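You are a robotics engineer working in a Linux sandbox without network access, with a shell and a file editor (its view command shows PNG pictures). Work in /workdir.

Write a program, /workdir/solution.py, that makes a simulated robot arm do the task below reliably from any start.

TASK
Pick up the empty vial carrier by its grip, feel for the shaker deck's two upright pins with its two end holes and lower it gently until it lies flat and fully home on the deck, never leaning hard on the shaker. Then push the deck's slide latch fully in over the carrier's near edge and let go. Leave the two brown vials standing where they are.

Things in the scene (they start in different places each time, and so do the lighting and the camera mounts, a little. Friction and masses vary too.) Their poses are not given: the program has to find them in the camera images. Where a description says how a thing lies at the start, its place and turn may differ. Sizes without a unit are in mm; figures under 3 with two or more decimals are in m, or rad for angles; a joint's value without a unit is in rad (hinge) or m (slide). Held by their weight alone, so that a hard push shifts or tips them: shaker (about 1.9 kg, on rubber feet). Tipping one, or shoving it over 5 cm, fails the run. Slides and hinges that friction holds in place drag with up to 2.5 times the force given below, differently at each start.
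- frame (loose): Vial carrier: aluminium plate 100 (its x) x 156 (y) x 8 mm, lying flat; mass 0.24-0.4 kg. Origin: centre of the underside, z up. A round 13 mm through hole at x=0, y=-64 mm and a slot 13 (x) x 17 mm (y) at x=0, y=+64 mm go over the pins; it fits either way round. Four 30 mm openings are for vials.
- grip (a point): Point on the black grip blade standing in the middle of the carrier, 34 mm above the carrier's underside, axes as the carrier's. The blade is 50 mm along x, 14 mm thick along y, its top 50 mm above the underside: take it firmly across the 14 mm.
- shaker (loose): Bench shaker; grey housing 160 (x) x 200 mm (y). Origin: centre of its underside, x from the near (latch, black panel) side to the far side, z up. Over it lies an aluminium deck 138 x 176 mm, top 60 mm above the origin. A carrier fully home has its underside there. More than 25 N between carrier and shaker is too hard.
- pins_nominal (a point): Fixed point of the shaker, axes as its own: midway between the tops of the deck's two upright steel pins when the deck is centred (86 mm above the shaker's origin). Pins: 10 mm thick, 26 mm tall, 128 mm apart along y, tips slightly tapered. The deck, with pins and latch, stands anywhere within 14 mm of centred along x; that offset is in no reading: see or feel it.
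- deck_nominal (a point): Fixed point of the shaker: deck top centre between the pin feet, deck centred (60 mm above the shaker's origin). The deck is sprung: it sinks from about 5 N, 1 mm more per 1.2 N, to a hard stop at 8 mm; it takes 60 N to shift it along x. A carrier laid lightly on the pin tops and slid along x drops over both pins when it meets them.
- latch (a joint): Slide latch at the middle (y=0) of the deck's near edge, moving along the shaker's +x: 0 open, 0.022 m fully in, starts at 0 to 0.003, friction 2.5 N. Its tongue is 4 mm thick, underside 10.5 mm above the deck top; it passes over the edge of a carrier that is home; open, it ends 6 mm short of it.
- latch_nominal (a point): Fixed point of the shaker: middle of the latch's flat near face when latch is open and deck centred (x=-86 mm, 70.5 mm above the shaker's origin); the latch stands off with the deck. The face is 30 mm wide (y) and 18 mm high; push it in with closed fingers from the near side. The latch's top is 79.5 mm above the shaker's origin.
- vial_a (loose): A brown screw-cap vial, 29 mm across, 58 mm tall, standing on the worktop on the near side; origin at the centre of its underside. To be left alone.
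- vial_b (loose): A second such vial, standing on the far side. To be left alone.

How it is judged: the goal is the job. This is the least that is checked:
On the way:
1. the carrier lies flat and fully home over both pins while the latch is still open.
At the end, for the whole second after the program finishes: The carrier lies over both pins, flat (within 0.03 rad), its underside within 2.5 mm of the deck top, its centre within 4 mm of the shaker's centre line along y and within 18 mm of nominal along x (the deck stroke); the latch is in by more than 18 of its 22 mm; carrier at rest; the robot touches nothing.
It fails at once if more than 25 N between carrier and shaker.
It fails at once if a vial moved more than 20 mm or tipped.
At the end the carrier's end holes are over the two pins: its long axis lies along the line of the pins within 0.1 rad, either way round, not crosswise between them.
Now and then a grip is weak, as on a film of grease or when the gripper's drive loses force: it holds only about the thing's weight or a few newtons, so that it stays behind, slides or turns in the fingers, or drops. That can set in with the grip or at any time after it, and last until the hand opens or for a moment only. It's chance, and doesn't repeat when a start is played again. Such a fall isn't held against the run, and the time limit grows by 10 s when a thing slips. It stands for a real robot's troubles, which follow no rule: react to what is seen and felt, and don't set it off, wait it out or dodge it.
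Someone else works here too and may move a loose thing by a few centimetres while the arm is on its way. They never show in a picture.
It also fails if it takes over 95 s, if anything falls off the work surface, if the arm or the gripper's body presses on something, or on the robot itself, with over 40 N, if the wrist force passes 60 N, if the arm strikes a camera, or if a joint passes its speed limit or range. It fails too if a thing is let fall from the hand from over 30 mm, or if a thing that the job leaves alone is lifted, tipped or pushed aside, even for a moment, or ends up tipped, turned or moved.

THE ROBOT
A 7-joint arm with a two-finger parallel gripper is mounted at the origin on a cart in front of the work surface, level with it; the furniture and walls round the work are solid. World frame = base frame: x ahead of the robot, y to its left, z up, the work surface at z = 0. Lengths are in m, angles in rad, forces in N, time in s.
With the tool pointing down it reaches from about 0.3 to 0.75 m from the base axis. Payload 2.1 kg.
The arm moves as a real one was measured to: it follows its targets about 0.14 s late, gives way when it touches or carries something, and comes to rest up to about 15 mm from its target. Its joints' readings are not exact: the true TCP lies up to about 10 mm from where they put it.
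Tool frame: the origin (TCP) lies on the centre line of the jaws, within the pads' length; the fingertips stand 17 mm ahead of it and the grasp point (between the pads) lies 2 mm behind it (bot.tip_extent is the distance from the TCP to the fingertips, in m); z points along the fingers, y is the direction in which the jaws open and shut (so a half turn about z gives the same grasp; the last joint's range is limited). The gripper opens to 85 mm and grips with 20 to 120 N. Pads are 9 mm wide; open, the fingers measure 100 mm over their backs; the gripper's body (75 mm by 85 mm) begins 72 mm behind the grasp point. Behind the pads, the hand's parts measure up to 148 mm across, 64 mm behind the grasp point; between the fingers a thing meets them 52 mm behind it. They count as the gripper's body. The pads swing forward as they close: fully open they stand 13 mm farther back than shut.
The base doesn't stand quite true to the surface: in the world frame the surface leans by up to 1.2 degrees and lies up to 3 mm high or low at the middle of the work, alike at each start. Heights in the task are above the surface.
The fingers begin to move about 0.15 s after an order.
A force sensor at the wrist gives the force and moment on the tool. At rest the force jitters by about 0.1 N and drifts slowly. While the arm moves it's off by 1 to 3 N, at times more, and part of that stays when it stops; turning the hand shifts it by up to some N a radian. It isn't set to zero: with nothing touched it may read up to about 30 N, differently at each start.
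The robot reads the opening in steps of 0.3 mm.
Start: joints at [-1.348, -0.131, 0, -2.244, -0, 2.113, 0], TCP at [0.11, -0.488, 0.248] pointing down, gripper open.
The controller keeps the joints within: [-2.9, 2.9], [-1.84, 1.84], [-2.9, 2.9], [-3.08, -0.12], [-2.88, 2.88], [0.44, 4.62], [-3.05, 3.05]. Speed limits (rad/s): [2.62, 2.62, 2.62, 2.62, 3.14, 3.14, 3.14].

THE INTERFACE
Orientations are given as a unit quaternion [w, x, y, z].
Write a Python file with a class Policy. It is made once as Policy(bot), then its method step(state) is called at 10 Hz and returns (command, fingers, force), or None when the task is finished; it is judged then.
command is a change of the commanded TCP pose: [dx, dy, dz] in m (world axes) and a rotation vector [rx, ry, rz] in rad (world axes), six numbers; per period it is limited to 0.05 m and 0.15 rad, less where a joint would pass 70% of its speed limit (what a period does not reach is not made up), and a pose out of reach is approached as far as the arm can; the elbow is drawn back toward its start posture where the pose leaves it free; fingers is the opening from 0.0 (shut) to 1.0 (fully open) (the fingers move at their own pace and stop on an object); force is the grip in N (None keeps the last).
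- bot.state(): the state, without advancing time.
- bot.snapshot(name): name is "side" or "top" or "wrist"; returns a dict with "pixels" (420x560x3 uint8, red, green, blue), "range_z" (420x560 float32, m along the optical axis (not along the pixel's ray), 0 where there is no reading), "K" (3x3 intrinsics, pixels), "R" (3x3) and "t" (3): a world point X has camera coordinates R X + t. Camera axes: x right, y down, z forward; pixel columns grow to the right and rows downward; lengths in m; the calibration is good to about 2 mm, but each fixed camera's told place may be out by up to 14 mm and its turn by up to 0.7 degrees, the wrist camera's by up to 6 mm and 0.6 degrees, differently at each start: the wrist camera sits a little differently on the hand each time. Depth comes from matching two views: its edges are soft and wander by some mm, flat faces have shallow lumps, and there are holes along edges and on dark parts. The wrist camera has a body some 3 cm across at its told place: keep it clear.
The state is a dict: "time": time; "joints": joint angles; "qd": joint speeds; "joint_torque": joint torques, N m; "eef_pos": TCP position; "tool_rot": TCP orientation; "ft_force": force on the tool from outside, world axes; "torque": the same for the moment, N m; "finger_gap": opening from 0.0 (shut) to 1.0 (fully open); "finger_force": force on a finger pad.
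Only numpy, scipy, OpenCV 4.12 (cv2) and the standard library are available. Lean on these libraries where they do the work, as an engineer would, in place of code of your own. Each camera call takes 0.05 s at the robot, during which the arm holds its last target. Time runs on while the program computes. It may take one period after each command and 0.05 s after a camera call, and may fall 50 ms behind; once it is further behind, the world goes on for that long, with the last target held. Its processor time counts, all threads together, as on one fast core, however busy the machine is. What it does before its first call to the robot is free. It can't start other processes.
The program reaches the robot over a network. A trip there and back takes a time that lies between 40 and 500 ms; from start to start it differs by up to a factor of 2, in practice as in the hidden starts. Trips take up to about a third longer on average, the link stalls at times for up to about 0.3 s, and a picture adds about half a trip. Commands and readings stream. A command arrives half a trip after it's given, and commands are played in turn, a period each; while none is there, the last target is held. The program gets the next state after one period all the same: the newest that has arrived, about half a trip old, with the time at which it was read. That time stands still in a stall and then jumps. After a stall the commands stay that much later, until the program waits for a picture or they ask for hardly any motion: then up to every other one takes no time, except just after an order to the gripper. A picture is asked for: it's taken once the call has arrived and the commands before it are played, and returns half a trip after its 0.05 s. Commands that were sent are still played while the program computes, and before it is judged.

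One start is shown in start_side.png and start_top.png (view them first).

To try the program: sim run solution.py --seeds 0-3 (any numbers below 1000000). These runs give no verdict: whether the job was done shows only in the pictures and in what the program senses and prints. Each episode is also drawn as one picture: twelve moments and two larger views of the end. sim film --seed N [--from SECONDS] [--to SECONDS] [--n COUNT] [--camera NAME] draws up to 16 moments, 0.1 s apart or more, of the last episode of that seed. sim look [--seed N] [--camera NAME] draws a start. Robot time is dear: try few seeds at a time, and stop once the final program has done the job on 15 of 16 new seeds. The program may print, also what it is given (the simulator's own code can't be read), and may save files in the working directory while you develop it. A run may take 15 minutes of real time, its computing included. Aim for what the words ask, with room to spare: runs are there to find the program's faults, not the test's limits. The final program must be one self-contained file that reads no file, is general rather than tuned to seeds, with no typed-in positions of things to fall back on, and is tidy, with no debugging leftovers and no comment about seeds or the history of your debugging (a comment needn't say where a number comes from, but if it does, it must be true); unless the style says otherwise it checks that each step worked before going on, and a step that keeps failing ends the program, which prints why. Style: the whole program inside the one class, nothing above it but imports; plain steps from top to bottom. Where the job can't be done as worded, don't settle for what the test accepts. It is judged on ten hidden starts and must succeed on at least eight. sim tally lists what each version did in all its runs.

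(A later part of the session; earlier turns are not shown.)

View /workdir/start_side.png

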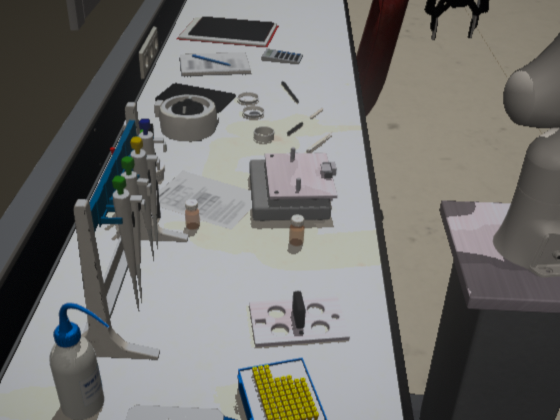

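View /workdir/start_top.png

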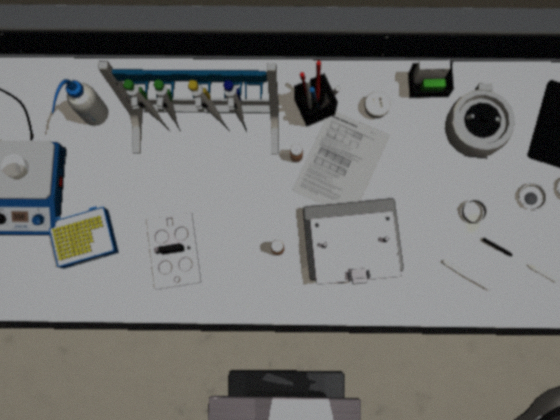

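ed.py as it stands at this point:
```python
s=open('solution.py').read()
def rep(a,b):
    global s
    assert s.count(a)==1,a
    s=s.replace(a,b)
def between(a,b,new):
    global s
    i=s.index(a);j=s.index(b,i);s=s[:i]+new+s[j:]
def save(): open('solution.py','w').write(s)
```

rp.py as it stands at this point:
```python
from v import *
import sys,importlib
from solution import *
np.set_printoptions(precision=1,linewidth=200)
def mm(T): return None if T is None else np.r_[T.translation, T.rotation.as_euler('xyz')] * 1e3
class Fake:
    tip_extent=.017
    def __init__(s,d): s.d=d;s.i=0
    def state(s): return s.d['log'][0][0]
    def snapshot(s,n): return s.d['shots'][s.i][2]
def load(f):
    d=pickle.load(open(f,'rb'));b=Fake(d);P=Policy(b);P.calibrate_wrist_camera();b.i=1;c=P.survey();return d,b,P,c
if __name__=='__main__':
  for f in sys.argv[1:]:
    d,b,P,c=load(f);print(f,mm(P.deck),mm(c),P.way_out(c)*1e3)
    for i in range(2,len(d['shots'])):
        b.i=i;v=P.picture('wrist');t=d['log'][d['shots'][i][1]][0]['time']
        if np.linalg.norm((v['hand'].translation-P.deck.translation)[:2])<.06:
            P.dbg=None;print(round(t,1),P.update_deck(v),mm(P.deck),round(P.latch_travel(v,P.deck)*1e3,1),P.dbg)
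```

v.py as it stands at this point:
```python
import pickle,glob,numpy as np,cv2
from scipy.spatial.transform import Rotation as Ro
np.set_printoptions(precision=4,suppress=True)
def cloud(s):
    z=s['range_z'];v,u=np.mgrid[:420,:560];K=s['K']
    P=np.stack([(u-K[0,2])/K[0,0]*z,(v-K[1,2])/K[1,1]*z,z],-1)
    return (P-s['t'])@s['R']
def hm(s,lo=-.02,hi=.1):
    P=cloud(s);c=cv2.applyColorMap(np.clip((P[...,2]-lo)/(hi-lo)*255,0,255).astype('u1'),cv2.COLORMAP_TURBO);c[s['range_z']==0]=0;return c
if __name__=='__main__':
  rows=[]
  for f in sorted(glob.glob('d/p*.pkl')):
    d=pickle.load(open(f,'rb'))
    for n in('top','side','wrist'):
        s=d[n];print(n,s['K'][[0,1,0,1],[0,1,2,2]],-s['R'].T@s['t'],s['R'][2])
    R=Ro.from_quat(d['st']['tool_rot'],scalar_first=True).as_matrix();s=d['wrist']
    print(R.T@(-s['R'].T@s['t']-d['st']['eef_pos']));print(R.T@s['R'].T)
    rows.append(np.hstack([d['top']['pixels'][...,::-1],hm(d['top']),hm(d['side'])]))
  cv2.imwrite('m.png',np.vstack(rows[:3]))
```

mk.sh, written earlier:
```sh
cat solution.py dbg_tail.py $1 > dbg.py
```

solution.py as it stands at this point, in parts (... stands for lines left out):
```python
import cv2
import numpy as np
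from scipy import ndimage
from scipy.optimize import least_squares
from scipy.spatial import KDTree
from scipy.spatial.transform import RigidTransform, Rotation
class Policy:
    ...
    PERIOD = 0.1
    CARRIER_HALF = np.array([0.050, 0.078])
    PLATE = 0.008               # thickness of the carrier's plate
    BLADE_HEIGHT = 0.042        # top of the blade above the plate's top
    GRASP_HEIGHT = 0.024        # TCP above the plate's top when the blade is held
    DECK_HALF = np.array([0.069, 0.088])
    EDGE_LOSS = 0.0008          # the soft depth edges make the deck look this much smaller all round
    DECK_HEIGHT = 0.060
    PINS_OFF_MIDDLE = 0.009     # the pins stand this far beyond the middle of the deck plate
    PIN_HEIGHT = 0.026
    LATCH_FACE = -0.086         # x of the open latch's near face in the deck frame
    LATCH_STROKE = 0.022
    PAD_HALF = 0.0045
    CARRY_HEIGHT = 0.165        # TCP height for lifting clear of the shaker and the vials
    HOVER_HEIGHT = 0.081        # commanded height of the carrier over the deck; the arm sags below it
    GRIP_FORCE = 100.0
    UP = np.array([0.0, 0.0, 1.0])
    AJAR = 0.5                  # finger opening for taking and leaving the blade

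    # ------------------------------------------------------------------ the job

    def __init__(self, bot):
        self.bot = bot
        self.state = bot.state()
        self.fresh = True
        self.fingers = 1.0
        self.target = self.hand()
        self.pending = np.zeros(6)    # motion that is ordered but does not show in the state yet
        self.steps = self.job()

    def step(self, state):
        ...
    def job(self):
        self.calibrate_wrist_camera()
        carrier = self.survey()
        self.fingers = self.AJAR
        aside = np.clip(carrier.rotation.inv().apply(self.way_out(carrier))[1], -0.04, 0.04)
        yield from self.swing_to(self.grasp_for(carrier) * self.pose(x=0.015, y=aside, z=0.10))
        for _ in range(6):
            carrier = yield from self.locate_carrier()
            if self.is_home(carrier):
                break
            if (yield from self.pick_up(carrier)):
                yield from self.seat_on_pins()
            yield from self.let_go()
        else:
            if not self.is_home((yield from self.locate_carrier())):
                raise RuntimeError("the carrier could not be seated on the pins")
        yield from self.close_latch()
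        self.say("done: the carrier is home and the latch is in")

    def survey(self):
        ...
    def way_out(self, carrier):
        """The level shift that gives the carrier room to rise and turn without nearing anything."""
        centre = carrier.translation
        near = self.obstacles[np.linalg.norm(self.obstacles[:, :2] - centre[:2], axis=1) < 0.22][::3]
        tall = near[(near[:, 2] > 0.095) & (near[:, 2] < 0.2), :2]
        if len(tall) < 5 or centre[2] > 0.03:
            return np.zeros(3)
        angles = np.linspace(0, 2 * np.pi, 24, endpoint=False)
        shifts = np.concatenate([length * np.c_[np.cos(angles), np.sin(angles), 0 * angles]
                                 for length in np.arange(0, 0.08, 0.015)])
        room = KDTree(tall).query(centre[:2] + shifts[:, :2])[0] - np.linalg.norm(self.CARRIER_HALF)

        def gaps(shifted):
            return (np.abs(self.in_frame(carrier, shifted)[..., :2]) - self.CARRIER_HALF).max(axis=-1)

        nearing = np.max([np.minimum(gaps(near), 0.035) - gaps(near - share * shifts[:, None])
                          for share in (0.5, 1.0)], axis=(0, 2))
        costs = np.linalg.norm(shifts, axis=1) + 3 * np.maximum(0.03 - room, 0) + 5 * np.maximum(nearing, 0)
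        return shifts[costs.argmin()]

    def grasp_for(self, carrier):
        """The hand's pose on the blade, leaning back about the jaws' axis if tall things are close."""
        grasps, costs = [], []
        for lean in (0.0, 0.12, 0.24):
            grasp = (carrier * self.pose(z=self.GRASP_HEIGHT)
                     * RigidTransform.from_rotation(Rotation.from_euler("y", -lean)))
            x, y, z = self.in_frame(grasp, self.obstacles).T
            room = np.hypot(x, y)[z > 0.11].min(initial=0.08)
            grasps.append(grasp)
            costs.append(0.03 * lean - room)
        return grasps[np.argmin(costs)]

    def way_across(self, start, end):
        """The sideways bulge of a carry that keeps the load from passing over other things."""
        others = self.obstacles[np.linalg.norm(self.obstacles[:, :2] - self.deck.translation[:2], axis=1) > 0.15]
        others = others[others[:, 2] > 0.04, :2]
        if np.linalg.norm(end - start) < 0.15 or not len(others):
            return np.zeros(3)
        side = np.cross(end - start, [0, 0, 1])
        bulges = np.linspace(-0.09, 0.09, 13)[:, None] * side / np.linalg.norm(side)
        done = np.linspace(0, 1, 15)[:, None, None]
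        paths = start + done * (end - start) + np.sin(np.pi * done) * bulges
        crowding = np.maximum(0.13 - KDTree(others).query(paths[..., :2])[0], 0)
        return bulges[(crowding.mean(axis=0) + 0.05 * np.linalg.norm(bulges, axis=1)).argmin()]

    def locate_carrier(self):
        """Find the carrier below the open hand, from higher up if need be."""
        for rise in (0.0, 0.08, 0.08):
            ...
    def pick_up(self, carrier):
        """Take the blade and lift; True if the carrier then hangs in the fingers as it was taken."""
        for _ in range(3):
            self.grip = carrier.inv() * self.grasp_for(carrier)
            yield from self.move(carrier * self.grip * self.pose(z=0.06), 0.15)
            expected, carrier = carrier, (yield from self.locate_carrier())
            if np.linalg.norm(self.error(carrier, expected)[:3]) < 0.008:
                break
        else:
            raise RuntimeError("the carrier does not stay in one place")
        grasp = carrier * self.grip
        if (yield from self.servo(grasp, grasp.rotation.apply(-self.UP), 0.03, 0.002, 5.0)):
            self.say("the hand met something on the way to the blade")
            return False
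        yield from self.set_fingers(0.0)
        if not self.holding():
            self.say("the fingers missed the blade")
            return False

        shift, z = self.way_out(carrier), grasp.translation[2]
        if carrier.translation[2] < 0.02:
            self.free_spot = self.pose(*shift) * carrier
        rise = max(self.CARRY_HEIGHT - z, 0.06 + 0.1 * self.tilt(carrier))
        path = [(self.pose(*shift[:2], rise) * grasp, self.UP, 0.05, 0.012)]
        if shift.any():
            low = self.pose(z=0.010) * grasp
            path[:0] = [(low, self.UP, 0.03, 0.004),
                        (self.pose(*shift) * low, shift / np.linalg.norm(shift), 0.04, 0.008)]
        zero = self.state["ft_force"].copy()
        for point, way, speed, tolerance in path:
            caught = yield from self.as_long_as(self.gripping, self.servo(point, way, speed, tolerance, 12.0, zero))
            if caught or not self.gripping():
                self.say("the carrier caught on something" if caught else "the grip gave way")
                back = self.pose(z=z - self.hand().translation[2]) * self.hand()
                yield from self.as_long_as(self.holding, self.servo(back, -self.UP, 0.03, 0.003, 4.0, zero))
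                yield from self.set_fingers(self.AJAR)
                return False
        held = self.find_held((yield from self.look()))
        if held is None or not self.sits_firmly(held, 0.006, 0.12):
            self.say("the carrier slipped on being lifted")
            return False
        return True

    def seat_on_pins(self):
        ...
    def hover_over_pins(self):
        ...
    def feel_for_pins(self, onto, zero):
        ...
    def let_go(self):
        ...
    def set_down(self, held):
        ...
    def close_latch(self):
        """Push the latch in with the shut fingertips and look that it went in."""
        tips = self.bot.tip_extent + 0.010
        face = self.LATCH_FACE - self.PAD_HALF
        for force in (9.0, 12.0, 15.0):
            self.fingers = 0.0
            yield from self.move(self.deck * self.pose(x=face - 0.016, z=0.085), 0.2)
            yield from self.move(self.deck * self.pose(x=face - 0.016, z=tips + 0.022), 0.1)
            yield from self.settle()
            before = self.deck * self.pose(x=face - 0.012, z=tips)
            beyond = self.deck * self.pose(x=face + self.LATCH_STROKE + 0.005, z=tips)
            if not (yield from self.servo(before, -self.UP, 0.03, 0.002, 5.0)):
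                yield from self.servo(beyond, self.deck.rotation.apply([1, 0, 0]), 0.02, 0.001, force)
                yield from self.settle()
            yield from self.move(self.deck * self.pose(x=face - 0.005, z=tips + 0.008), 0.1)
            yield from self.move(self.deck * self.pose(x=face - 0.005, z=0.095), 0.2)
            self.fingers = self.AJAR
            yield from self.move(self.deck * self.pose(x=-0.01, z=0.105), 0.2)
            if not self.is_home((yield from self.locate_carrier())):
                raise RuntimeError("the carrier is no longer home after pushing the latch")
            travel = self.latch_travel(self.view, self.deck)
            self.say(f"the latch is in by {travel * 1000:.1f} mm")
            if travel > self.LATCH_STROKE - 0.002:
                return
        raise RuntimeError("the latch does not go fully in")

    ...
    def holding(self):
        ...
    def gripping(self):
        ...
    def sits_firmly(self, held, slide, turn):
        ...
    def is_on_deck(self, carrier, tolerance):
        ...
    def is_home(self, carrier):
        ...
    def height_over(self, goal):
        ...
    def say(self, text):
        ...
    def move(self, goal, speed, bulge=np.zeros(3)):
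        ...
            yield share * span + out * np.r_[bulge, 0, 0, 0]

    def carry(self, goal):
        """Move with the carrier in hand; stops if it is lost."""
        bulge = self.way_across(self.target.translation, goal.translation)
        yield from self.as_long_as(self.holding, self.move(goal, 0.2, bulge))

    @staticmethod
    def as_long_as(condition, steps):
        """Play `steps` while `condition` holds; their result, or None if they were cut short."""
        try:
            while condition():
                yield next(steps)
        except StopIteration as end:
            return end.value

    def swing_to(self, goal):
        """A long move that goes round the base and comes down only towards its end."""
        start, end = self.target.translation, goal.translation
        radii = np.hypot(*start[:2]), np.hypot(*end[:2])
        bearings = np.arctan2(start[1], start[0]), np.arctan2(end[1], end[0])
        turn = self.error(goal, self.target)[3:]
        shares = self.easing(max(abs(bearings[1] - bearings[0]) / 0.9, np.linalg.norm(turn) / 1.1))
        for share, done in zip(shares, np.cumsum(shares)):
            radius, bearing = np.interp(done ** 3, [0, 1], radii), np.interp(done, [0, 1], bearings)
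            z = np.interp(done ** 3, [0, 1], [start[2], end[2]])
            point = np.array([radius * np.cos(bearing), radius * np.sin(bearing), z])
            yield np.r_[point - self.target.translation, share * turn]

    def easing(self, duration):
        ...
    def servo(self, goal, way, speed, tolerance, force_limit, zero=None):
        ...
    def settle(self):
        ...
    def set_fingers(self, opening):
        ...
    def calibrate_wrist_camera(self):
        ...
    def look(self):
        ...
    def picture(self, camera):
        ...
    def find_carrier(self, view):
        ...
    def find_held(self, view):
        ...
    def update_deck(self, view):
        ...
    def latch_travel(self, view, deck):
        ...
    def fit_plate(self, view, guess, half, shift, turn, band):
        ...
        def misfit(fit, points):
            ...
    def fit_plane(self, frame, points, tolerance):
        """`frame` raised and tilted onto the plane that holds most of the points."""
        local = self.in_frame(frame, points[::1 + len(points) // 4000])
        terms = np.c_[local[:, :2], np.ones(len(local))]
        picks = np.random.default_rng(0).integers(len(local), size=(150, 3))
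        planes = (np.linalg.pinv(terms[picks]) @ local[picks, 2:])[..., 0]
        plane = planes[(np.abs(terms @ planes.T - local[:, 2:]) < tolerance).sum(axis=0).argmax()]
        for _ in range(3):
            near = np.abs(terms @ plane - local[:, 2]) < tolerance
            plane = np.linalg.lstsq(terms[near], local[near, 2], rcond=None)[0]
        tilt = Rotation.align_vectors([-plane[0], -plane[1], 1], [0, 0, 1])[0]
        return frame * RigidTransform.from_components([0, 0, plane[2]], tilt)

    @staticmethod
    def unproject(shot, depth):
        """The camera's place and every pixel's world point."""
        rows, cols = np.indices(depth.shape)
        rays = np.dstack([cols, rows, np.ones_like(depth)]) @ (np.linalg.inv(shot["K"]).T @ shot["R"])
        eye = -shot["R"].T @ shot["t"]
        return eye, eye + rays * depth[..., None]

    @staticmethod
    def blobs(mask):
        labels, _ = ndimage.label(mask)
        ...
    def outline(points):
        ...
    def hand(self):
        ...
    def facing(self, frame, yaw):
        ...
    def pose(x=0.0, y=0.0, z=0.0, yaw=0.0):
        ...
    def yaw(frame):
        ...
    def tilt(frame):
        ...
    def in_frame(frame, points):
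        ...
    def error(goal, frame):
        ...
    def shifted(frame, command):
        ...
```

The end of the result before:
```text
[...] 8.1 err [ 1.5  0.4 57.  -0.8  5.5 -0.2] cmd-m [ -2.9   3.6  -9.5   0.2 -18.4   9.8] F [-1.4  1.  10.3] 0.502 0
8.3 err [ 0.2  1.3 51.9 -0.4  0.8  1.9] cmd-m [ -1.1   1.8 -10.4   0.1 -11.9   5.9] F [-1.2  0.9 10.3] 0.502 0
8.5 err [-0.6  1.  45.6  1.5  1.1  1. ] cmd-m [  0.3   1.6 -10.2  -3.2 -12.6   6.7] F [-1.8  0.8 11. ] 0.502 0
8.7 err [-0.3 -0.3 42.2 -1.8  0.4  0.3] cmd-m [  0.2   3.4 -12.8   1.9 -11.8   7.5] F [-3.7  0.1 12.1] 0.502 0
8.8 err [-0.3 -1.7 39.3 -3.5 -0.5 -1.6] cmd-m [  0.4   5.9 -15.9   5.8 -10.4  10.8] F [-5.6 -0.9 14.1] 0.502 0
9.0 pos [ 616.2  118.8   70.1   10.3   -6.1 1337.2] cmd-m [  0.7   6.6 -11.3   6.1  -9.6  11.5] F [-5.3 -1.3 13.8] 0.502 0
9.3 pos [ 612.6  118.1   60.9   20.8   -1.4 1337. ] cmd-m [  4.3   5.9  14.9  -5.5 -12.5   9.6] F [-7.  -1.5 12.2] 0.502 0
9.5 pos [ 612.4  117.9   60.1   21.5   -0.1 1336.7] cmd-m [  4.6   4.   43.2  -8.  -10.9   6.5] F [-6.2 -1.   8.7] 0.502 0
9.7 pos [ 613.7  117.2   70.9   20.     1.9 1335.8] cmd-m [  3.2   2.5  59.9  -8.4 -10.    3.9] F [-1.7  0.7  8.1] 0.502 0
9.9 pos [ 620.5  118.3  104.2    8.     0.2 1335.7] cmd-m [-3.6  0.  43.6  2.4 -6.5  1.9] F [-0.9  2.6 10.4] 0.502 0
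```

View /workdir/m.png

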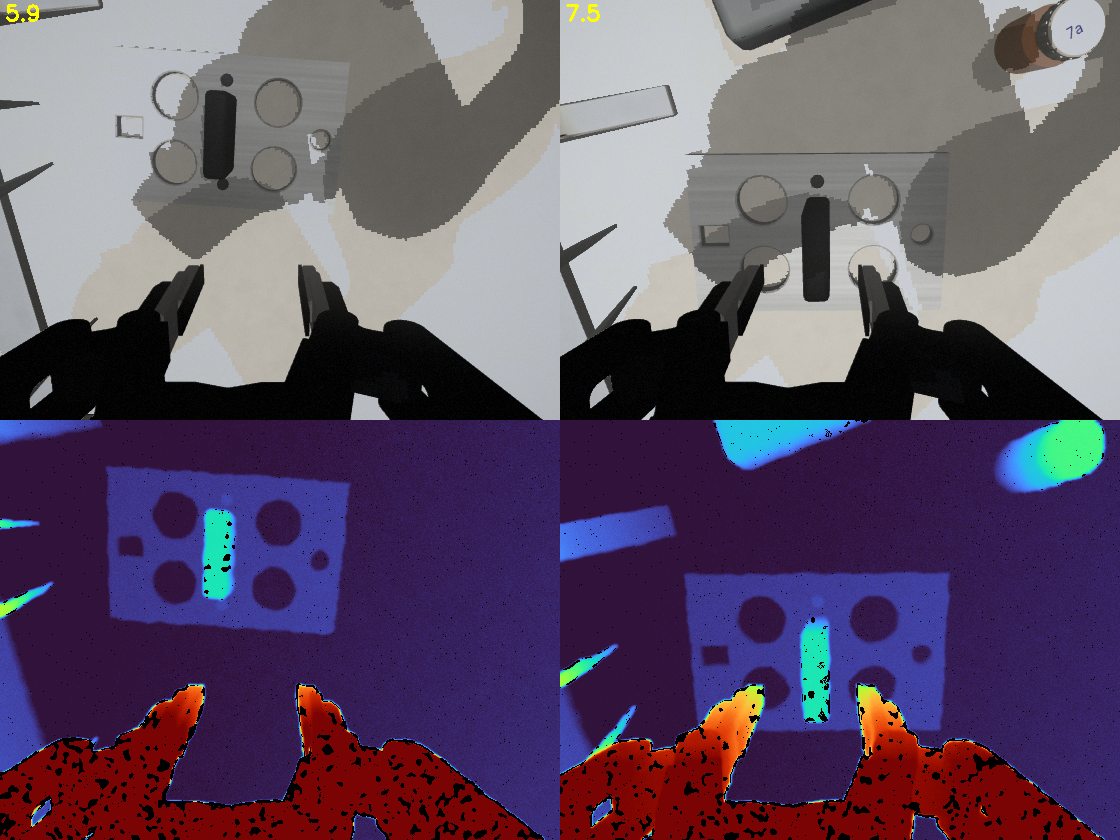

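```bash
cd /workdir; python3 - <<'E'
from ed import *
between("    def grasp_for","    def way_across",'''    def grasp_for(self, carrier):
        """The way round and the lean about the jaws' axis that keep the hand clear of tall things.

        Returns the carrier turned that way round, and the hand's pose relative to it.
        """
        hand, options = self.hand(), []
        swing = self.bearing(carrier) - self.bearing(hand)
        for turned in (carrier, carrier * self.pose(yaw=np.pi)):
            turn = self.error(turned, hand)[5]
            last_joint = self.state["joints"][6] + swing - turn
            awkward = abs(last_joint) > 2.7 or abs(self.yaw(turned)) > 2.4
            for lean in (0.0, 0.12, 0.24):
                grip = RigidTransform.from_components([0, 0, self.GRASP_HEIGHT], Rotation.from_euler("y", -lean))
                x, y, z = self.in_frame(turned * grip, self.obstacles).T
                room = min((np.hypot(x - cx, y - cy)[z > low] - radius).min(initial=0.035)
                           for cx, cy, radius, low in self.HAND_PARTS)
                refused = sum((turned.rotation * grip.rotation * tried.inv()).magnitude() < 0.06
                              for tried in self.refused_grasps)
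                cost = awkward + 0.05 * refused + 0.03 * lean + 0.004 * (abs(turn) + abs(last_joint)) - room
                options.append((cost, turned, grip))
        return min(options, key=lambda option: option[0])[1:]

''')
rep('''    # ------------------------------------------------------------------ the job
''','''    # The hand as upright cylinders (x, y, radius, lowest z): body, knuckles, camera, bulge on the wrist.
    HAND_PARTS = ((0.0, 0.0, 0.045, 0.07), (0.0, 0.045, 0.022, 0.05), (0.0, -0.045, 0.022, 0.05),
                  (-0.069, 0.014, 0.02, 0.12), (0.04, -0.04, 0.04, 0.16))

    # ------------------------------------------------------------------ the job
''')
rep("        self.steps = self.job()","        self.refused_grasps = []      # hand orientations in which the way to the blade was blocked\n        self.steps = self.job()")
rep("        carrier = self.survey()\n","        carrier, grip = self.grasp_for(self.survey())\n")
rep("self.swing_to(self.grasp_for(carrier) * ","self.swing_to(carrier * grip * ")
rep('''        for _ in range(3):
            self.grip = carrier.inv() * self.grasp_for(carrier)
''','''        carrier, self.grip = self.grasp_for(carrier)
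        for _ in range(3):
''')
rep('''on the way to the blade")
''','''on the way to the blade")
            self.refused_grasps.append(grasp.rotation)
''')
rep("bearings = np.arctan2(start[1], start[0]), np.arctan2(end[1], end[0])","bearings = self.bearing(self.target), self.bearing(goal)")
rep('''    @staticmethod
    def tilt(''','''    @staticmethod
    def bearing(frame):
        return np.arctan2(frame.translation[1], frame.translation[0])

    @staticmethod
    def tilt(''')
save()
E
cat > rp3.py <<'E'
from rp import *
for f in sorted(glob.glob('d/run*'),key=lambda f:__import__('os').path.getmtime(f))[4:]:
    d,b,P,c=load(f);t,g=P.grasp_for(c);b.i=2;c2=P.find_carrier(P.picture('wrist'))
    q=P.bearing(t)-P.yaw(t)
    P.state=dict(P.state,eef_pos=t.translation,tool_rot=((t*g).rotation*Rotation.from_euler('x',np.pi)).as_quat(scalar_first=True),joints=[0]*6+[q])
    t2,g2=P.grasp_for(c2)
    print(f,mm(t)[[0,1,5]],mm(g)[4].round(),mm(t2)[[0,1,5]],mm(g2)[4].round())
E
python3 rp3.py
```

```text
d/run630081683577.pkl [  534.3   -88.7 -1575.2] 0.0 [  537.1  -102.9 -1431.5] 0.0
d/run651543782198.pkl [ 559.7  -96.3 -463.1] 0.0 [ 583.1  -78.2 -474.1] 0.0
d/run655737507867.pkl [  648.2   137.5 -1108.9] -120.0 [  650.8   133.3 -1176.4] 0.0
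d/run656452695379.pkl [ 498.6 -206.4  128.6] 0.0 [ 515.8 -209.3  206. ] 0.0
d/run757156011517.pkl [  652.5  -113.4 -1363.4] 0.0 [  658.3  -128.6 -1370.8] 0.0
d/run758102655054.pkl [ 608.8   92.1 -611. ] 0.0 [ 636.8   92.8 -675.1] -120.0
d/run759520097008.pkl [  569.8   179.6 -1911.1] 0.0 [  577.1   158.7 -1961.5] 0.0
d/run782767364306.pkl [ 644.5  145.7 -484.9] -240.0 [ 664.   140.6 -537.2] -240.0
d/run793830490089.pkl [ 599.8  -78.7 -442.1] 0.0 [ 615.6  -91.4 -401.8] 0.0
d/run808389926283.pkl [  534.3   -88.7 -1575.2] 0.0 [  537.1  -102.6 -1430.1] 0.0
d/run999801488271.pkl [ 644.5  145.7 -484.9] -240.0 [ 663.9  140.3 -537.3] -240.0
d/run42638534120.pkl [ 599.8  -78.7 -442.1] 0.0 [ 615.4  -91.4 -403.7] 0.0
d/run49167413320.pkl [  652.5  -113.4 -1363.4] 0.0 [  658.2  -128.5 -1369.5] 0.0
d/run51223060230.pkl [  569.8   179.6 -1911.1] 0.0 [  577.    158.6 -1960. ] 0.0
d/run144576397432.pkl [  652.5  -113.4 -1363.4] 0.0 [  658.1  -128.6 -1371.8] 0.0
d/run144833954906.pkl [ 599.8  -78.7 -442.1] 0.0 [ 615.5  -91.4 -405.5] 0.0
d/run200844031818.pkl [  569.8   179.6 -1911.1] 0.0 [  577.    158.6 -1960. ] 0.0
d/run297387314961.pkl [  617.9   170.1 -1722.8] 0.0 [  615.8   122.2 -1799.5] 0.0
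d/run299925292446.pkl [  464.    120.3 -1060.4] 0.0 [  463.6   118.8 -1163.2] 0.0
d/run299996988737.pkl [ 575.7 -180.8  209.3] 0.0 [ 533.6 -191.4  284.5] 0.0
d/run308587021181.pkl [  543.2  -235.2 -2159.3] 0.0 [  547.2  -218.4 -2055.9] 0.0
d/run338513135496.pkl [ 522.3 -248.7 -462. ] 0.0 [ 532.2 -258.4 -439.1] 0.0
d/run341769264115.pkl [  506.9    79.5 -1431.7] 0.0 [  513.8    81.6 -1467.4] 0.0
d/run341985212069.pkl [ 620.2 -220.8 -868.6] 0.0 [ 628.3 -221.8 -903.7] 0.0
d/run349248741905.pkl [  547.6  -289.9 -1637.1] 0.0 [  543.8  -279.4 -1452.6] 0.0
```

```bash
cd /workdir; for s in $(seq 200 279); do echo $s $(sim look --seed $s --camera top | awk '{print $2}'); done > l.txt; python3 - <<'E'
from v import *
from scipy import ndimage as ni
R=[]
for l in open('l.txt'):
    s,f=l.split();im=cv2.imread(f);g=im.mean(2);w=np.median(g[150:290,130:430])
    m=g<.35*w;m[:128]=0;m[290:]=0;m[:,:130]=0;m[:,285:]=0
    for p in ni.value_indices(ni.label(ni.binary_opening(m,iterations=2))[0],ignore_value=0).values():
        (x,y),(a,b),_=cv2.minAreaRect(np.c_[p[1],p[0]].astype('f4'))
        if 18<max(a,b)<32 and min(a,b)<14:
            edge=np.argmax(g[30:90,320:400].mean(1)>.6*w)+30
            R.append((y-edge,s,im))
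R.sort(key=lambda r:r[0]);print([(round(r[0]),r[1]) for r in R])
a=[cv2.putText(r[2][30:300,90:440].copy(),r[1],(5,260),0,.7,(0,0,255),2) for r in R[:8]]
cv2.imwrite('m.png',np.vstack([np.hstack(a[:4]),np.hstack(a[4:])]))
E
```

View /workdir/m.png

```text
[(105, '245'), (120, '220'), (123, '262'), (125, '242'), (130, '224'), (132, '219'), (133, '227'), (134, '258'), (136, '230'), (138, '275'), (138, '271'), (142, '277'), (142, '236'), (143, '257'), (155, '243'), (156, '212'), (159, '255'), (162, '267'), (164, '240'), (165, '232'), (166, '223'), (169, '241'), (173, '233'), (178, '222'), (179, '213'), (179, '239'), (182, '209'), (184, '210'), (185, '249'), (190, '244'), (192, '269'), (195, '231'), (200, '235'), (203, '254'), (220, '279')]
```

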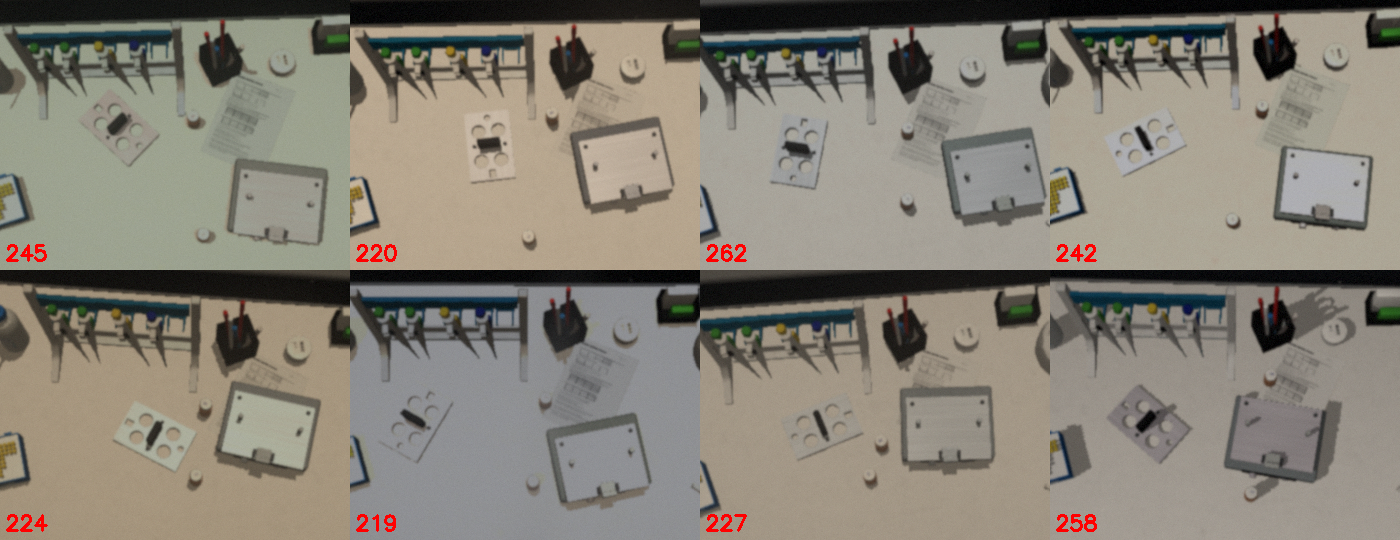

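```bash
cd /workdir; sh mk.sh; sim run dbg.py --seeds 103,245,220,262,242 > o.txt; grep -E "seed.*ran|peaks|PINTOP|  the |Stopped|done|Trace|Error|False \[|None|feeling|pkl|way_out \[[^0]" o.txt; cat > fz.py <<'E'
from v import *
import sys
for f in sys.argv[1:]:
    L=pickle.load(open(f,'rb'))['log'];F=np.array([l[0]['ft_force'] for l in L]);t=np.array([l[0]['time'] for l in L])
    from scipy.ndimage import median_filter
    D=np.linalg.norm((F-median_filter(F,(31,1),mode='nearest'))[:,:2],axis=1)
    print(f,[(round(float(t[i]),1),round(float(D[i]),1),L[i][0]['eef_pos'].round(2).tolist()) for i in range(len(t)) if D[i]>3 and D[i]==D[max(0,i-10):i+10].max()])
E
python3 fz.py $(grep -o "/workdir/d/run.*pkl" o.txt)
```

```text
seed 103: ran (47.88 s, 0.29 s of it while the program computed)
  peaks (forces smoothed over 0.04 s; joint_speed as a share of its limit): {'wrist_N': 11.0, 'joint_speed': 0.37}; upsets: ['frame was moved 18 mm at 2.8 s']
      0.0 s  way_out [-15.   0.   0.] from [  617.9   170.1     8.      0.      0.  -1722.8] deck [562.6 -68.8  60.    0.    0.  123.6]
     11.4 s  the grip gave way
     29.9 s    PINTOP [-0.   0.2 34.1  0.  -0.   0.1]
     46.5 s  the latch is in by 22.2 mm
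     46.5 s  done: the carrier is home and the latch is in
    /workdir/d/run661461682487.pkl
seed 245: ran (43.6 s, 0.38 s of it while the program computed)
  peaks (forces smoothed over 0.04 s; joint_speed as a share of its limit): {'wrist_N': 10.29, 'joint_speed': 0.32}; upsets: ['frame was moved 32 mm at 2.7 s']
      0.0 s  way_out [-58.   15.5   0. ] from [ 658.1  170.3    8.     0.     0.  -725.6] deck [ 466.3 -176.3   60.     0.     0.  -176.3]
     10.8 s  way_out [-65.   37.5   0. ] from [ 663.3  133.     7.8   -4.2   16.3 -791.5] deck [ 466.3 -176.3   60.     0.     0.  -176.3]
     25.5 s    PINTOP [ 0.4 -0.  34.9  0.3  0.1  0. ]
     42.1 s  the latch is in by 22.7 mm
     42.1 s  done: the carrier is home and the latch is in
    /workdir/d/run658560834472.pkl
seed 220: ran (40.36 s, 0.23 s of it while the program computed)
  peaks (forces smoothed over 0.04 s; joint_speed as a share of its limit): {'wrist_N': 10.18, 'joint_speed': 0.42}
      0.0 s  way_out [-26.  15.   0.] from [  622.1   127.      8.      0.      0.  -1388.4] deck [ 566.4 -164.3   60.     0.     0.   140.7]
     10.6 s  way_out [-26.  15.   0.] from [  620.9   118.4     8.1   -12.5     8.6 -1494. ] deck [ 566.4 -164.3   60.     0.     0.   140.7]
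     23.3 s    PINTOP [ 0.2 -0.1 33.4  1.2 -0.4 -0.7]
     39.0 s  the latch is in by 22.4 mm
     39.0 s  done: the carrier is home and the latch is in
    /workdir/d/run653542456062.pkl
seed 262: ran (46.51 s, 0.24 s of it while the program computed)
  peaks (forces smoothed over 0.04 s; joint_speed as a share of its limit): {'wrist_N': 10.68, 'joint_speed': 0.41}; upsets: ['frame was moved 32 mm at 2.8 s']
      0.0 s  way_out [-30.   0.   0.] from [  612.9   203.3     8.      0.      0.  -1830.9] deck [ 529.  -221.6   60.     0.     0.    50.9]
      5.2 s  carrier None
     12.9 s  way_out [-29.   -7.8   0. ] from [  614.7   156.1     8.7    -7.4     1.3 -1778.9] deck [ 529.  -221.6   60.     0.     0.    50.9]
     23.3 s  deck False [ 529.  -221.6   60.     0.     0.    50.9] latch 15.7
     29.2 s    PINTOP [-0.1  0.1 34.7  0.1 -0.  -0.1]
     45.1 s  the latch is in by 22.5 mm
     45.1 s  done: the carrier is home and the latch is in
    /workdir/d/run659170126978.pkl
seed 242: ran (45.4 s, 0.33 s of it while the program computed)
  peaks (forces smoothed over 0.04 s; joint_speed as a share of its limit): {'wrist_N': 10.03, 'joint_speed': 0.23}; upsets: ['frame was moved 24 mm at 3.1 s']
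      0.0 s  way_out [-15.   0.   0.] from [606.2 243.8   8.    0.    0.  460.1] deck [ 497.8 -153.2   60.     0.     0.  -147.3]
     10.9 s  way_out [-29.   -7.8   0. ] from [627.5 208.2   8.   12.6  10.2 425.6] deck [ 497.8 -153.2   60.     0.     0.  -147.3]
     27.6 s    PINTOP [-0.1  0.2 34.1  0.2 -0.3  0.1]
     44.0 s  the latch is in by 22.7 mm
     44.0 s  done: the carrier is home and the latch is in
    /workdir/d/run702462745473.pkl
/workdir/d/run661461682487.pkl []
/workdir/d/run658560834472.pkl [(39.4, 3.1, [0.4, -0.17, 0.09])]
/workdir/d/run653542456062.pkl [(36.2, 4.0, [0.5, -0.18, 0.09])]
/workdir/d/run659170126978.pkl [(42.1, 4.8, [0.47, -0.24, 0.09])]
/workdir/d/run702462745473.pkl [(10.7, 6.3, [0.63, 0.21, 0.03]), (41.1, 3.6, [0.43, -0.15, 0.09])]
```

```bash
cd /workdir; python3 - <<'E'
from ed import *
rep("if len(tall) < 5 or centre[2] > 0.03:","if len(tall) < 5:")
rep('''        shift, z = self.way_out(carrier), grasp.translation[2]
        if carrier.translation[2] < 0.02:
''','''        shift, z = np.zeros(3), grasp.translation[2]
        if self.in_frame(self.view["bench"], carrier.translation)[2] < 2 * self.PLATE:
            shift = self.way_out(carrier)
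''')
rep('''        self.steps = self.job()''','''        self.obstacles = None         # x, y and height of what stands on the bench
        self.deck = None              # latest estimate of the deck frame
        self.grip = None              # the hand's pose relative to the carrier when grasping it
        self.free_spot = None         # where the carrier can be set down again
        self.view = None              # latest wrist picture
        self.steps = self.job()''')
rep("        self.fingers = self.AJAR\n        aside","        self.free_spot = carrier\n        self.fingers = self.AJAR\n        aside")
rep('''        self.fresh = True
''','''        self.fresh = True             # False while the link stalls
''')
rep('''        self.target = self.hand()
''','''        self.target = self.hand()     # the commanded pose
''')
save()
E
sed -n 1,345p solution.py; awk 'length>120' solution.py; wc -l solution.py
```

```text
import cv2
import numpy as np
from scipy import ndimage
from scipy.optimize import least_squares
from scipy.spatial import KDTree
from scipy.spatial.transform import RigidTransform, Rotation


class Policy:
    """Seats the vial carrier on the shaker's pins and pushes the latch in.

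    The job is a generator that yields one arm command per period. All frames have z up:
      hand     at the TCP, x along the tool's x
      carrier  at the centre of the plate's top face, x along the blade
      deck     on the deck top midway between the pins, x away from the latch
    """

    PERIOD = 0.1
    CARRIER_HALF = np.array([0.050, 0.078])
    PLATE = 0.008               # thickness of the carrier's plate
    BLADE_HEIGHT = 0.042        # top of the blade above the plate's top
    GRASP_HEIGHT = 0.024        # TCP above the plate's top when the blade is held
    DECK_HALF = np.array([0.069, 0.088])
    EDGE_LOSS = 0.0008          # the soft depth edges make the deck look this much smaller all round
    DECK_HEIGHT = 0.060
    PINS_OFF_MIDDLE = 0.009     # the pins stand this far beyond the middle of the deck plate
    PIN_HEIGHT = 0.026
    LATCH_FACE = -0.086         # x of the open latch's near face in the deck frame
    LATCH_STROKE = 0.022
    PAD_HALF = 0.0045
    CARRY_HEIGHT = 0.165        # TCP height for lifting clear of the shaker and the vials
    HOVER_HEIGHT = 0.081        # commanded height of the carrier over the deck; the arm sags below it
    GRIP_FORCE = 100.0
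    UP = np.array([0.0, 0.0, 1.0])
    AJAR = 0.5                  # finger opening for taking and leaving the blade

    # The hand as upright cylinders (x, y, radius, lowest z): body, knuckles, camera, bulge on the wrist.
    HAND_PARTS = ((0.0, 0.0, 0.045, 0.07), (0.0, 0.045, 0.022, 0.05), (0.0, -0.045, 0.022, 0.05),
                  (-0.069, 0.014, 0.02, 0.12), (0.04, -0.04, 0.04, 0.16))

    # ------------------------------------------------------------------ the job

    def __init__(self, bot):
        self.bot = bot
        self.state = bot.state()
        self.fresh = True             # False while the link stalls
        self.fingers = 1.0
        self.target = self.hand()     # the commanded pose
        self.pending = np.zeros(6)    # motion that is ordered but does not show in the state yet
        self.refused_grasps = []      # hand orientations in which the way to the blade was blocked
        self.obstacles = None         # x, y and height of what stands on the bench
        self.deck = None              # latest estimate of the deck frame
        self.grip = None              # the hand's pose relative to the carrier when grasping it
        self.free_spot = None         # where the carrier can be set down again
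        self.view = None              # latest wrist picture
        self.steps = self.job()

    def step(self, state):
        self.fresh = state["time"] > self.state["time"]
        self.state = state
        try:
            command = next(self.steps)
        except StopIteration:
            return None
        except RuntimeError as why:
            print("Stopped:", why)
            return None
        self.pending = 0.72 * self.pending + command
        self.target = self.shifted(self.target, command)
        return command, self.fingers, self.GRIP_FORCE

    def job(self):
        self.calibrate_wrist_camera()
        carrier, grip = self.grasp_for(self.survey())
        self.free_spot = carrier
        self.fingers = self.AJAR
        aside = np.clip(carrier.rotation.inv().apply(self.way_out(carrier))[1], -0.04, 0.04)
        yield from self.swing_to(carrier * grip * self.pose(x=0.015, y=aside, z=0.10))
        for _ in range(6):
            carrier = yield from self.locate_carrier()
            if self.is_home(carrier):
                break
            if (yield from self.pick_up(carrier)):
                yield from self.seat_on_pins()
            yield from self.let_go()
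        else:
            if not self.is_home((yield from self.locate_carrier())):
                raise RuntimeError("the carrier could not be seated on the pins")
        yield from self.close_latch()
        self.say("done: the carrier is home and the latch is in")

    def survey(self):
        """Find the deck, the carrier and all that is in the way roughly from above; returns the carrier."""
        view = self.picture("top")
        points, height = view["points"], view["height"]
        radius = np.hypot(points[..., 0], points[..., 1])
        raised = (radius > 0.25) & (radius < 0.9) & (height > 0.025) & (height < 0.2)
        decks, blades = [], []
        broad = cv2.morphologyEx((raised & (height > self.DECK_HEIGHT - 0.008)).astype(np.uint8), cv2.MORPH_OPEN,
                                 cv2.getStructuringElement(cv2.MORPH_ELLIPSE, (21, 21)))
        for blob in self.blobs(broad):
            x, y, length, width, yaw = self.outline(points[blob])
            mismatch = np.abs([length - 0.176, width - 0.138, 4 * (np.median(height[blob]) - self.DECK_HEIGHT)])
            decks.append((mismatch.sum(), x, y, yaw + np.pi / 2))
        for blob in self.blobs(raised):
            x, y, length, width, yaw = self.outline(points[blob])
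            floor = np.median(height[np.hypot(points[..., 0] - x, points[..., 1] - y) < 0.05])
            mismatch = np.abs([length - 0.052, width - 0.018, np.percentile(height[blob], 90) - 0.046,
                               2 * (floor - self.PLATE), 0.03 * np.median(view["shade"][blob])])
            blades.append((mismatch.sum(), x, y, yaw))
        found = []
        for name, options, z in (("shaker", decks, self.DECK_HEIGHT), ("carrier", blades, self.PLATE)):
            if not options or min(options)[0] > 0.06:
                raise RuntimeError(f"the top camera does not show the {name}")
            _, x, y, yaw = min(options)
            found.append(self.facing(self.pose(x, y, z, yaw), np.arctan2(y, x)))
        deck, carrier = found
        self.deck = deck * self.pose(x=self.PINS_OFF_MIDDLE)
        others = (np.abs(self.in_frame(carrier, points)[..., :2]) > self.CARRIER_HALF + 0.012).any(axis=2)
        self.obstacles = np.dstack([points[..., :2], height])[others & (height > 0.012) & (height < 0.3)]
        return carrier

    def way_out(self, carrier):
        """The level shift that gives the carrier room to rise and turn without nearing anything."""
        centre = carrier.translation
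        near = self.obstacles[np.linalg.norm(self.obstacles[:, :2] - centre[:2], axis=1) < 0.22][::3]
        tall = near[(near[:, 2] > 0.095) & (near[:, 2] < 0.2), :2]
        if len(tall) < 5:
            return np.zeros(3)
        angles = np.linspace(0, 2 * np.pi, 24, endpoint=False)
        shifts = np.concatenate([length * np.c_[np.cos(angles), np.sin(angles), 0 * angles]
                                 for length in np.arange(0, 0.08, 0.015)])
        room = KDTree(tall).query(centre[:2] + shifts[:, :2])[0] - np.linalg.norm(self.CARRIER_HALF)

        def gaps(shifted):
            return (np.abs(self.in_frame(carrier, shifted)[..., :2]) - self.CARRIER_HALF).max(axis=-1)

        nearing = np.max([np.minimum(gaps(near), 0.035) - gaps(near - share * shifts[:, None])
                          for share in (0.5, 1.0)], axis=(0, 2))
        costs = np.linalg.norm(shifts, axis=1) + 3 * np.maximum(0.03 - room, 0) + 5 * np.maximum(nearing, 0)
        return shifts[costs.argmin()]

    def grasp_for(self, carrier):
        """The way round and the lean about the jaws' axis that keep the hand clear of tall things.

        Returns the carrier turned that way round, and the hand's pose relative to it.
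        """
        hand, options = self.hand(), []
        swing = self.bearing(carrier) - self.bearing(hand)
        for turned in (carrier, carrier * self.pose(yaw=np.pi)):
            turn = self.error(turned, hand)[5]
            last_joint = self.state["joints"][6] + swing - turn
            awkward = abs(last_joint) > 2.7 or abs(self.yaw(turned)) > 2.4
            for lean in (0.0, 0.12, 0.24):
                grip = RigidTransform.from_components([0, 0, self.GRASP_HEIGHT], Rotation.from_euler("y", -lean))
                x, y, z = self.in_frame(turned * grip, self.obstacles).T
                room = min((np.hypot(x - cx, y - cy)[z > low] - radius).min(initial=0.035)
                           for cx, cy, radius, low in self.HAND_PARTS)
                refused = sum((turned.rotation * grip.rotation * tried.inv()).magnitude() < 0.06
                              for tried in self.refused_grasps)
                cost = awkward + 0.05 * refused + 0.03 * lean + 0.004 * (abs(turn) + abs(last_joint)) - room
                options.append((cost, turned, grip))
        return min(options, key=lambda option: option[0])[1:]

    def way_across(self, start, end):
        """The sideways bulge of a carry that keeps the load from passing over other things."""
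        others = self.obstacles[np.linalg.norm(self.obstacles[:, :2] - self.deck.translation[:2], axis=1) > 0.15]
        others = others[others[:, 2] > 0.04, :2]
        if np.linalg.norm(end - start) < 0.15 or not len(others):
            return np.zeros(3)
        side = np.cross(end - start, [0, 0, 1])
        bulges = np.linspace(-0.09, 0.09, 13)[:, None] * side / np.linalg.norm(side)
        done = np.linspace(0, 1, 15)[:, None, None]
        paths = start + done * (end - start) + np.sin(np.pi * done) * bulges
        crowding = np.maximum(0.13 - KDTree(others).query(paths[..., :2])[0], 0)
        return bulges[(crowding.mean(axis=0) + 0.05 * np.linalg.norm(bulges, axis=1)).argmin()]

    def locate_carrier(self):
        """Find the carrier below the open hand, from higher up if need be."""
        for rise in (0.0, 0.08, 0.08):
            if rise:
                yield from self.move(self.target * self.pose(z=rise), 0.2)
            carrier = self.find_carrier((yield from self.look()))
            if carrier is not None:
                return carrier
        raise RuntimeError("the wrist camera does not show the carrier standing upright")

    def pick_up(self, carrier):
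        """Take the blade and lift; True if the carrier then hangs in the fingers as it was taken."""
        carrier, self.grip = self.grasp_for(carrier)
        for _ in range(3):
            yield from self.move(carrier * self.grip * self.pose(z=0.06), 0.15)
            expected, carrier = carrier, (yield from self.locate_carrier())
            if np.linalg.norm(self.error(carrier, expected)[:3]) < 0.008:
                break
        else:
            raise RuntimeError("the carrier does not stay in one place")
        grasp = carrier * self.grip
        if (yield from self.servo(grasp, grasp.rotation.apply(-self.UP), 0.03, 0.002, 5.0)):
            self.say("the hand met something on the way to the blade")
            self.refused_grasps.append(grasp.rotation)
            return False
        yield from self.set_fingers(0.0)
        if not self.holding():
            self.say("the fingers missed the blade")
            return False

        shift, z = np.zeros(3), grasp.translation[2]
        if self.in_frame(self.view["bench"], carrier.translation)[2] < 2 * self.PLATE:
            shift = self.way_out(carrier)
            self.free_spot = self.pose(*shift) * carrier
        rise = max(self.CARRY_HEIGHT - z, 0.06 + 0.1 * self.tilt(carrier))
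        path = [(self.pose(*shift[:2], rise) * grasp, self.UP, 0.05, 0.012)]
        if shift.any():
            low = self.pose(z=0.010) * grasp
            path[:0] = [(low, self.UP, 0.03, 0.004),
                        (self.pose(*shift) * low, shift / np.linalg.norm(shift), 0.04, 0.008)]
        zero = self.state["ft_force"].copy()
        for point, way, speed, tolerance in path:
            caught = yield from self.as_long_as(self.gripping, self.servo(point, way, speed, tolerance, 12.0, zero))
            if caught or not self.gripping():
                self.say("the carrier caught on something" if caught else "the grip gave way")
                back = self.pose(z=z - self.hand().translation[2]) * self.hand()
                yield from self.as_long_as(self.holding, self.servo(back, -self.UP, 0.03, 0.003, 4.0, zero))
                yield from self.set_fingers(self.AJAR)
                return False
        held = self.find_held((yield from self.look()))
        if held is None or not self.sits_firmly(held, 0.006, 0.12):
            self.say("the carrier slipped on being lifted")
            return False
        return True

    def seat_on_pins(self):
        """Carry the carrier to the shaker and lower it over the pins until it lies on the deck."""
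        for aside in (0.0, 0.0, 0.002, -0.002):
            held = yield from self.hover_over_pins()
            if held is None:
                self.say("the carrier slipped in the fingers")
                return
            zero = self.state["ft_force"].copy()
            onto = self.deck * self.pose(y=aside, z=self.PIN_HEIGHT - 0.004) * held.inv()
            home = self.deck * self.pose(z=self.PLATE - 0.005) * held.inv()
            yield from self.as_long_as(self.holding, self.servo(onto, -self.UP, 0.013, 0.005, 2.5, zero))
            if self.holding() and self.height_over(onto) > 0.007:
                self.say("on the pin tops: feeling for the holes")
                yield from self.as_long_as(self.holding, self.feel_for_pins(onto, zero))
            if self.height_over(onto) <= 0.007:
                yield from self.as_long_as(self.holding, self.servo(home, -self.UP, 0.013, 0.001, 5.0, zero))
            if not self.holding():
                self.say("the carrier slipped out of the fingers")
                return
            if self.height_over(home) < 0.009:
                return
            self.say("the carrier did not go down over the pins")
            yield from self.servo(self.deck * self.pose(z=0.06) * held.inv(), self.UP, 0.04, 0.015, 12.0)

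    def hover_over_pins(self):
        """Bring the carrier over the deck and measure both; its pose in the hand, None if lost."""
        held, beyond = self.grip.inv(), 0.0
        for _ in range(4):
            hover = self.deck * self.pose(x=beyond, z=self.HOVER_HEIGHT) * held.inv()
            yield from self.carry(hover)
            view = yield from self.look()
            held = self.find_held(view)
            if held is None or not self.sits_firmly(held, 0.015, 0.2):
                return None
            if not self.update_deck(view):
                beyond = 0.0 if beyond else 0.03
                continue
            beyond = 0.0
            offset = self.deck.inv() * view["hand"] * held
            if np.linalg.norm(offset.translation[:2]) < 0.012 and offset.rotation.magnitude() < 0.07:
                return held
        raise RuntimeError("the carrier cannot be lined up with the shaker's deck")

    def feel_for_pins(self, onto, zero):
        """Slide the carrier lightly along x on the pin tops until it drops over them."""
        along, aside, up = self.deck.rotation.as_matrix().T
        for reach in (0.005, -0.006):
            for _ in range(45):
                error, load = self.error(onto, self.hand()), self.state["ft_force"] - zero
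                if self.height_over(onto) < 0.007:
                    return
                if (reach + error[:3] @ along) * reach < 0 or -np.sign(reach) * (load @ along) > 5.0:
                    break
                slide = (0.0006 * np.sign(reach) * along + 0.1 * (error[:3] @ aside) * aside
                         + np.clip(0.0003 * (load @ up - 3.0), -0.001, 0.002) * up)
                yield np.r_[slide, 0.1 * error[3:]] * self.fresh

    def let_go(self):
        """Open the hand and draw it back. A carrier still hanging in it is first set down."""
        if self.holding():
            held = self.find_held((yield from self.look()))
            if held is None:
                held = self.grip.inv()
            if not self.is_on_deck(self.hand() * held, 0.006):
                yield from self.set_down(held)
        yield from self.set_fingers(self.AJAR)
        yield from self.move(self.hand() * self.pose(z=0.08), 0.15)

    def set_down(self, held):
        """Lower the carrier onto the spot it rose from until it is felt to rest there."""
        if np.linalg.norm((self.hand().translation - self.free_spot.translation)[:2]) > 0.02:
            yield from self.move(self.pose(z=0.025) * self.target, 0.1)
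            yield from self.carry(self.free_spot * self.pose(z=self.CARRY_HEIGHT) * held.inv())
        yield from self.settle()
        zero = self.state["ft_force"].copy()
        for z, speed, tolerance in ((0.03, 0.05, 0.012), (-0.012, 0.015, 0.002)):
            goal = self.free_spot * self.pose(z=z) * held.inv()
            if (yield from self.as_long_as(self.holding, self.servo(goal, -self.UP, speed, tolerance, 4.5, zero))):
                return
        if self.holding():
            raise RuntimeError("the carrier is not felt to touch the bench")

    def close_latch(self):
        """Push the latch in with the shut fingertips and look that it went in."""
        tips = self.bot.tip_extent + 0.010
        face = self.LATCH_FACE - self.PAD_HALF
        for force in (9.0, 12.0, 15.0):
            self.fingers = 0.0
            yield from self.move(self.deck * self.pose(x=face - 0.016, z=0.085), 0.2)
            yield from self.move(self.deck * self.pose(x=face - 0.016, z=tips + 0.022), 0.1)
            yield from self.settle()
            before = self.deck * self.pose(x=face - 0.012, z=tips)
            beyond = self.deck * self.pose(x=face + self.LATCH_STROKE + 0.005, z=tips)
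            if not (yield from self.servo(before, -self.UP, 0.03, 0.002, 5.0)):
                yield from self.servo(beyond, self.deck.rotation.apply([1, 0, 0]), 0.02, 0.001, force)
                yield from self.settle()
            yield from self.move(self.deck * self.pose(x=face - 0.005, z=tips + 0.008), 0.1)
            yield from self.move(self.deck * self.pose(x=face - 0.005, z=0.095), 0.2)
            self.fingers = self.AJAR
            yield from self.move(self.deck * self.pose(x=-0.01, z=0.105), 0.2)
            if not self.is_home((yield from self.locate_carrier())):
                raise RuntimeError("the carrier is no longer home after pushing the latch")
            travel = self.latch_travel(self.view, self.deck)
            self.say(f"the latch is in by {travel * 1000:.1f} mm")
            if travel > self.LATCH_STROKE - 0.002:
                return
        raise RuntimeError("the latch does not go fully in")

    # ------------------------------------------------------------------ checks

    def holding(self):
        return 0.09 < self.state["finger_gap"] < 0.25

662 solution.py
```

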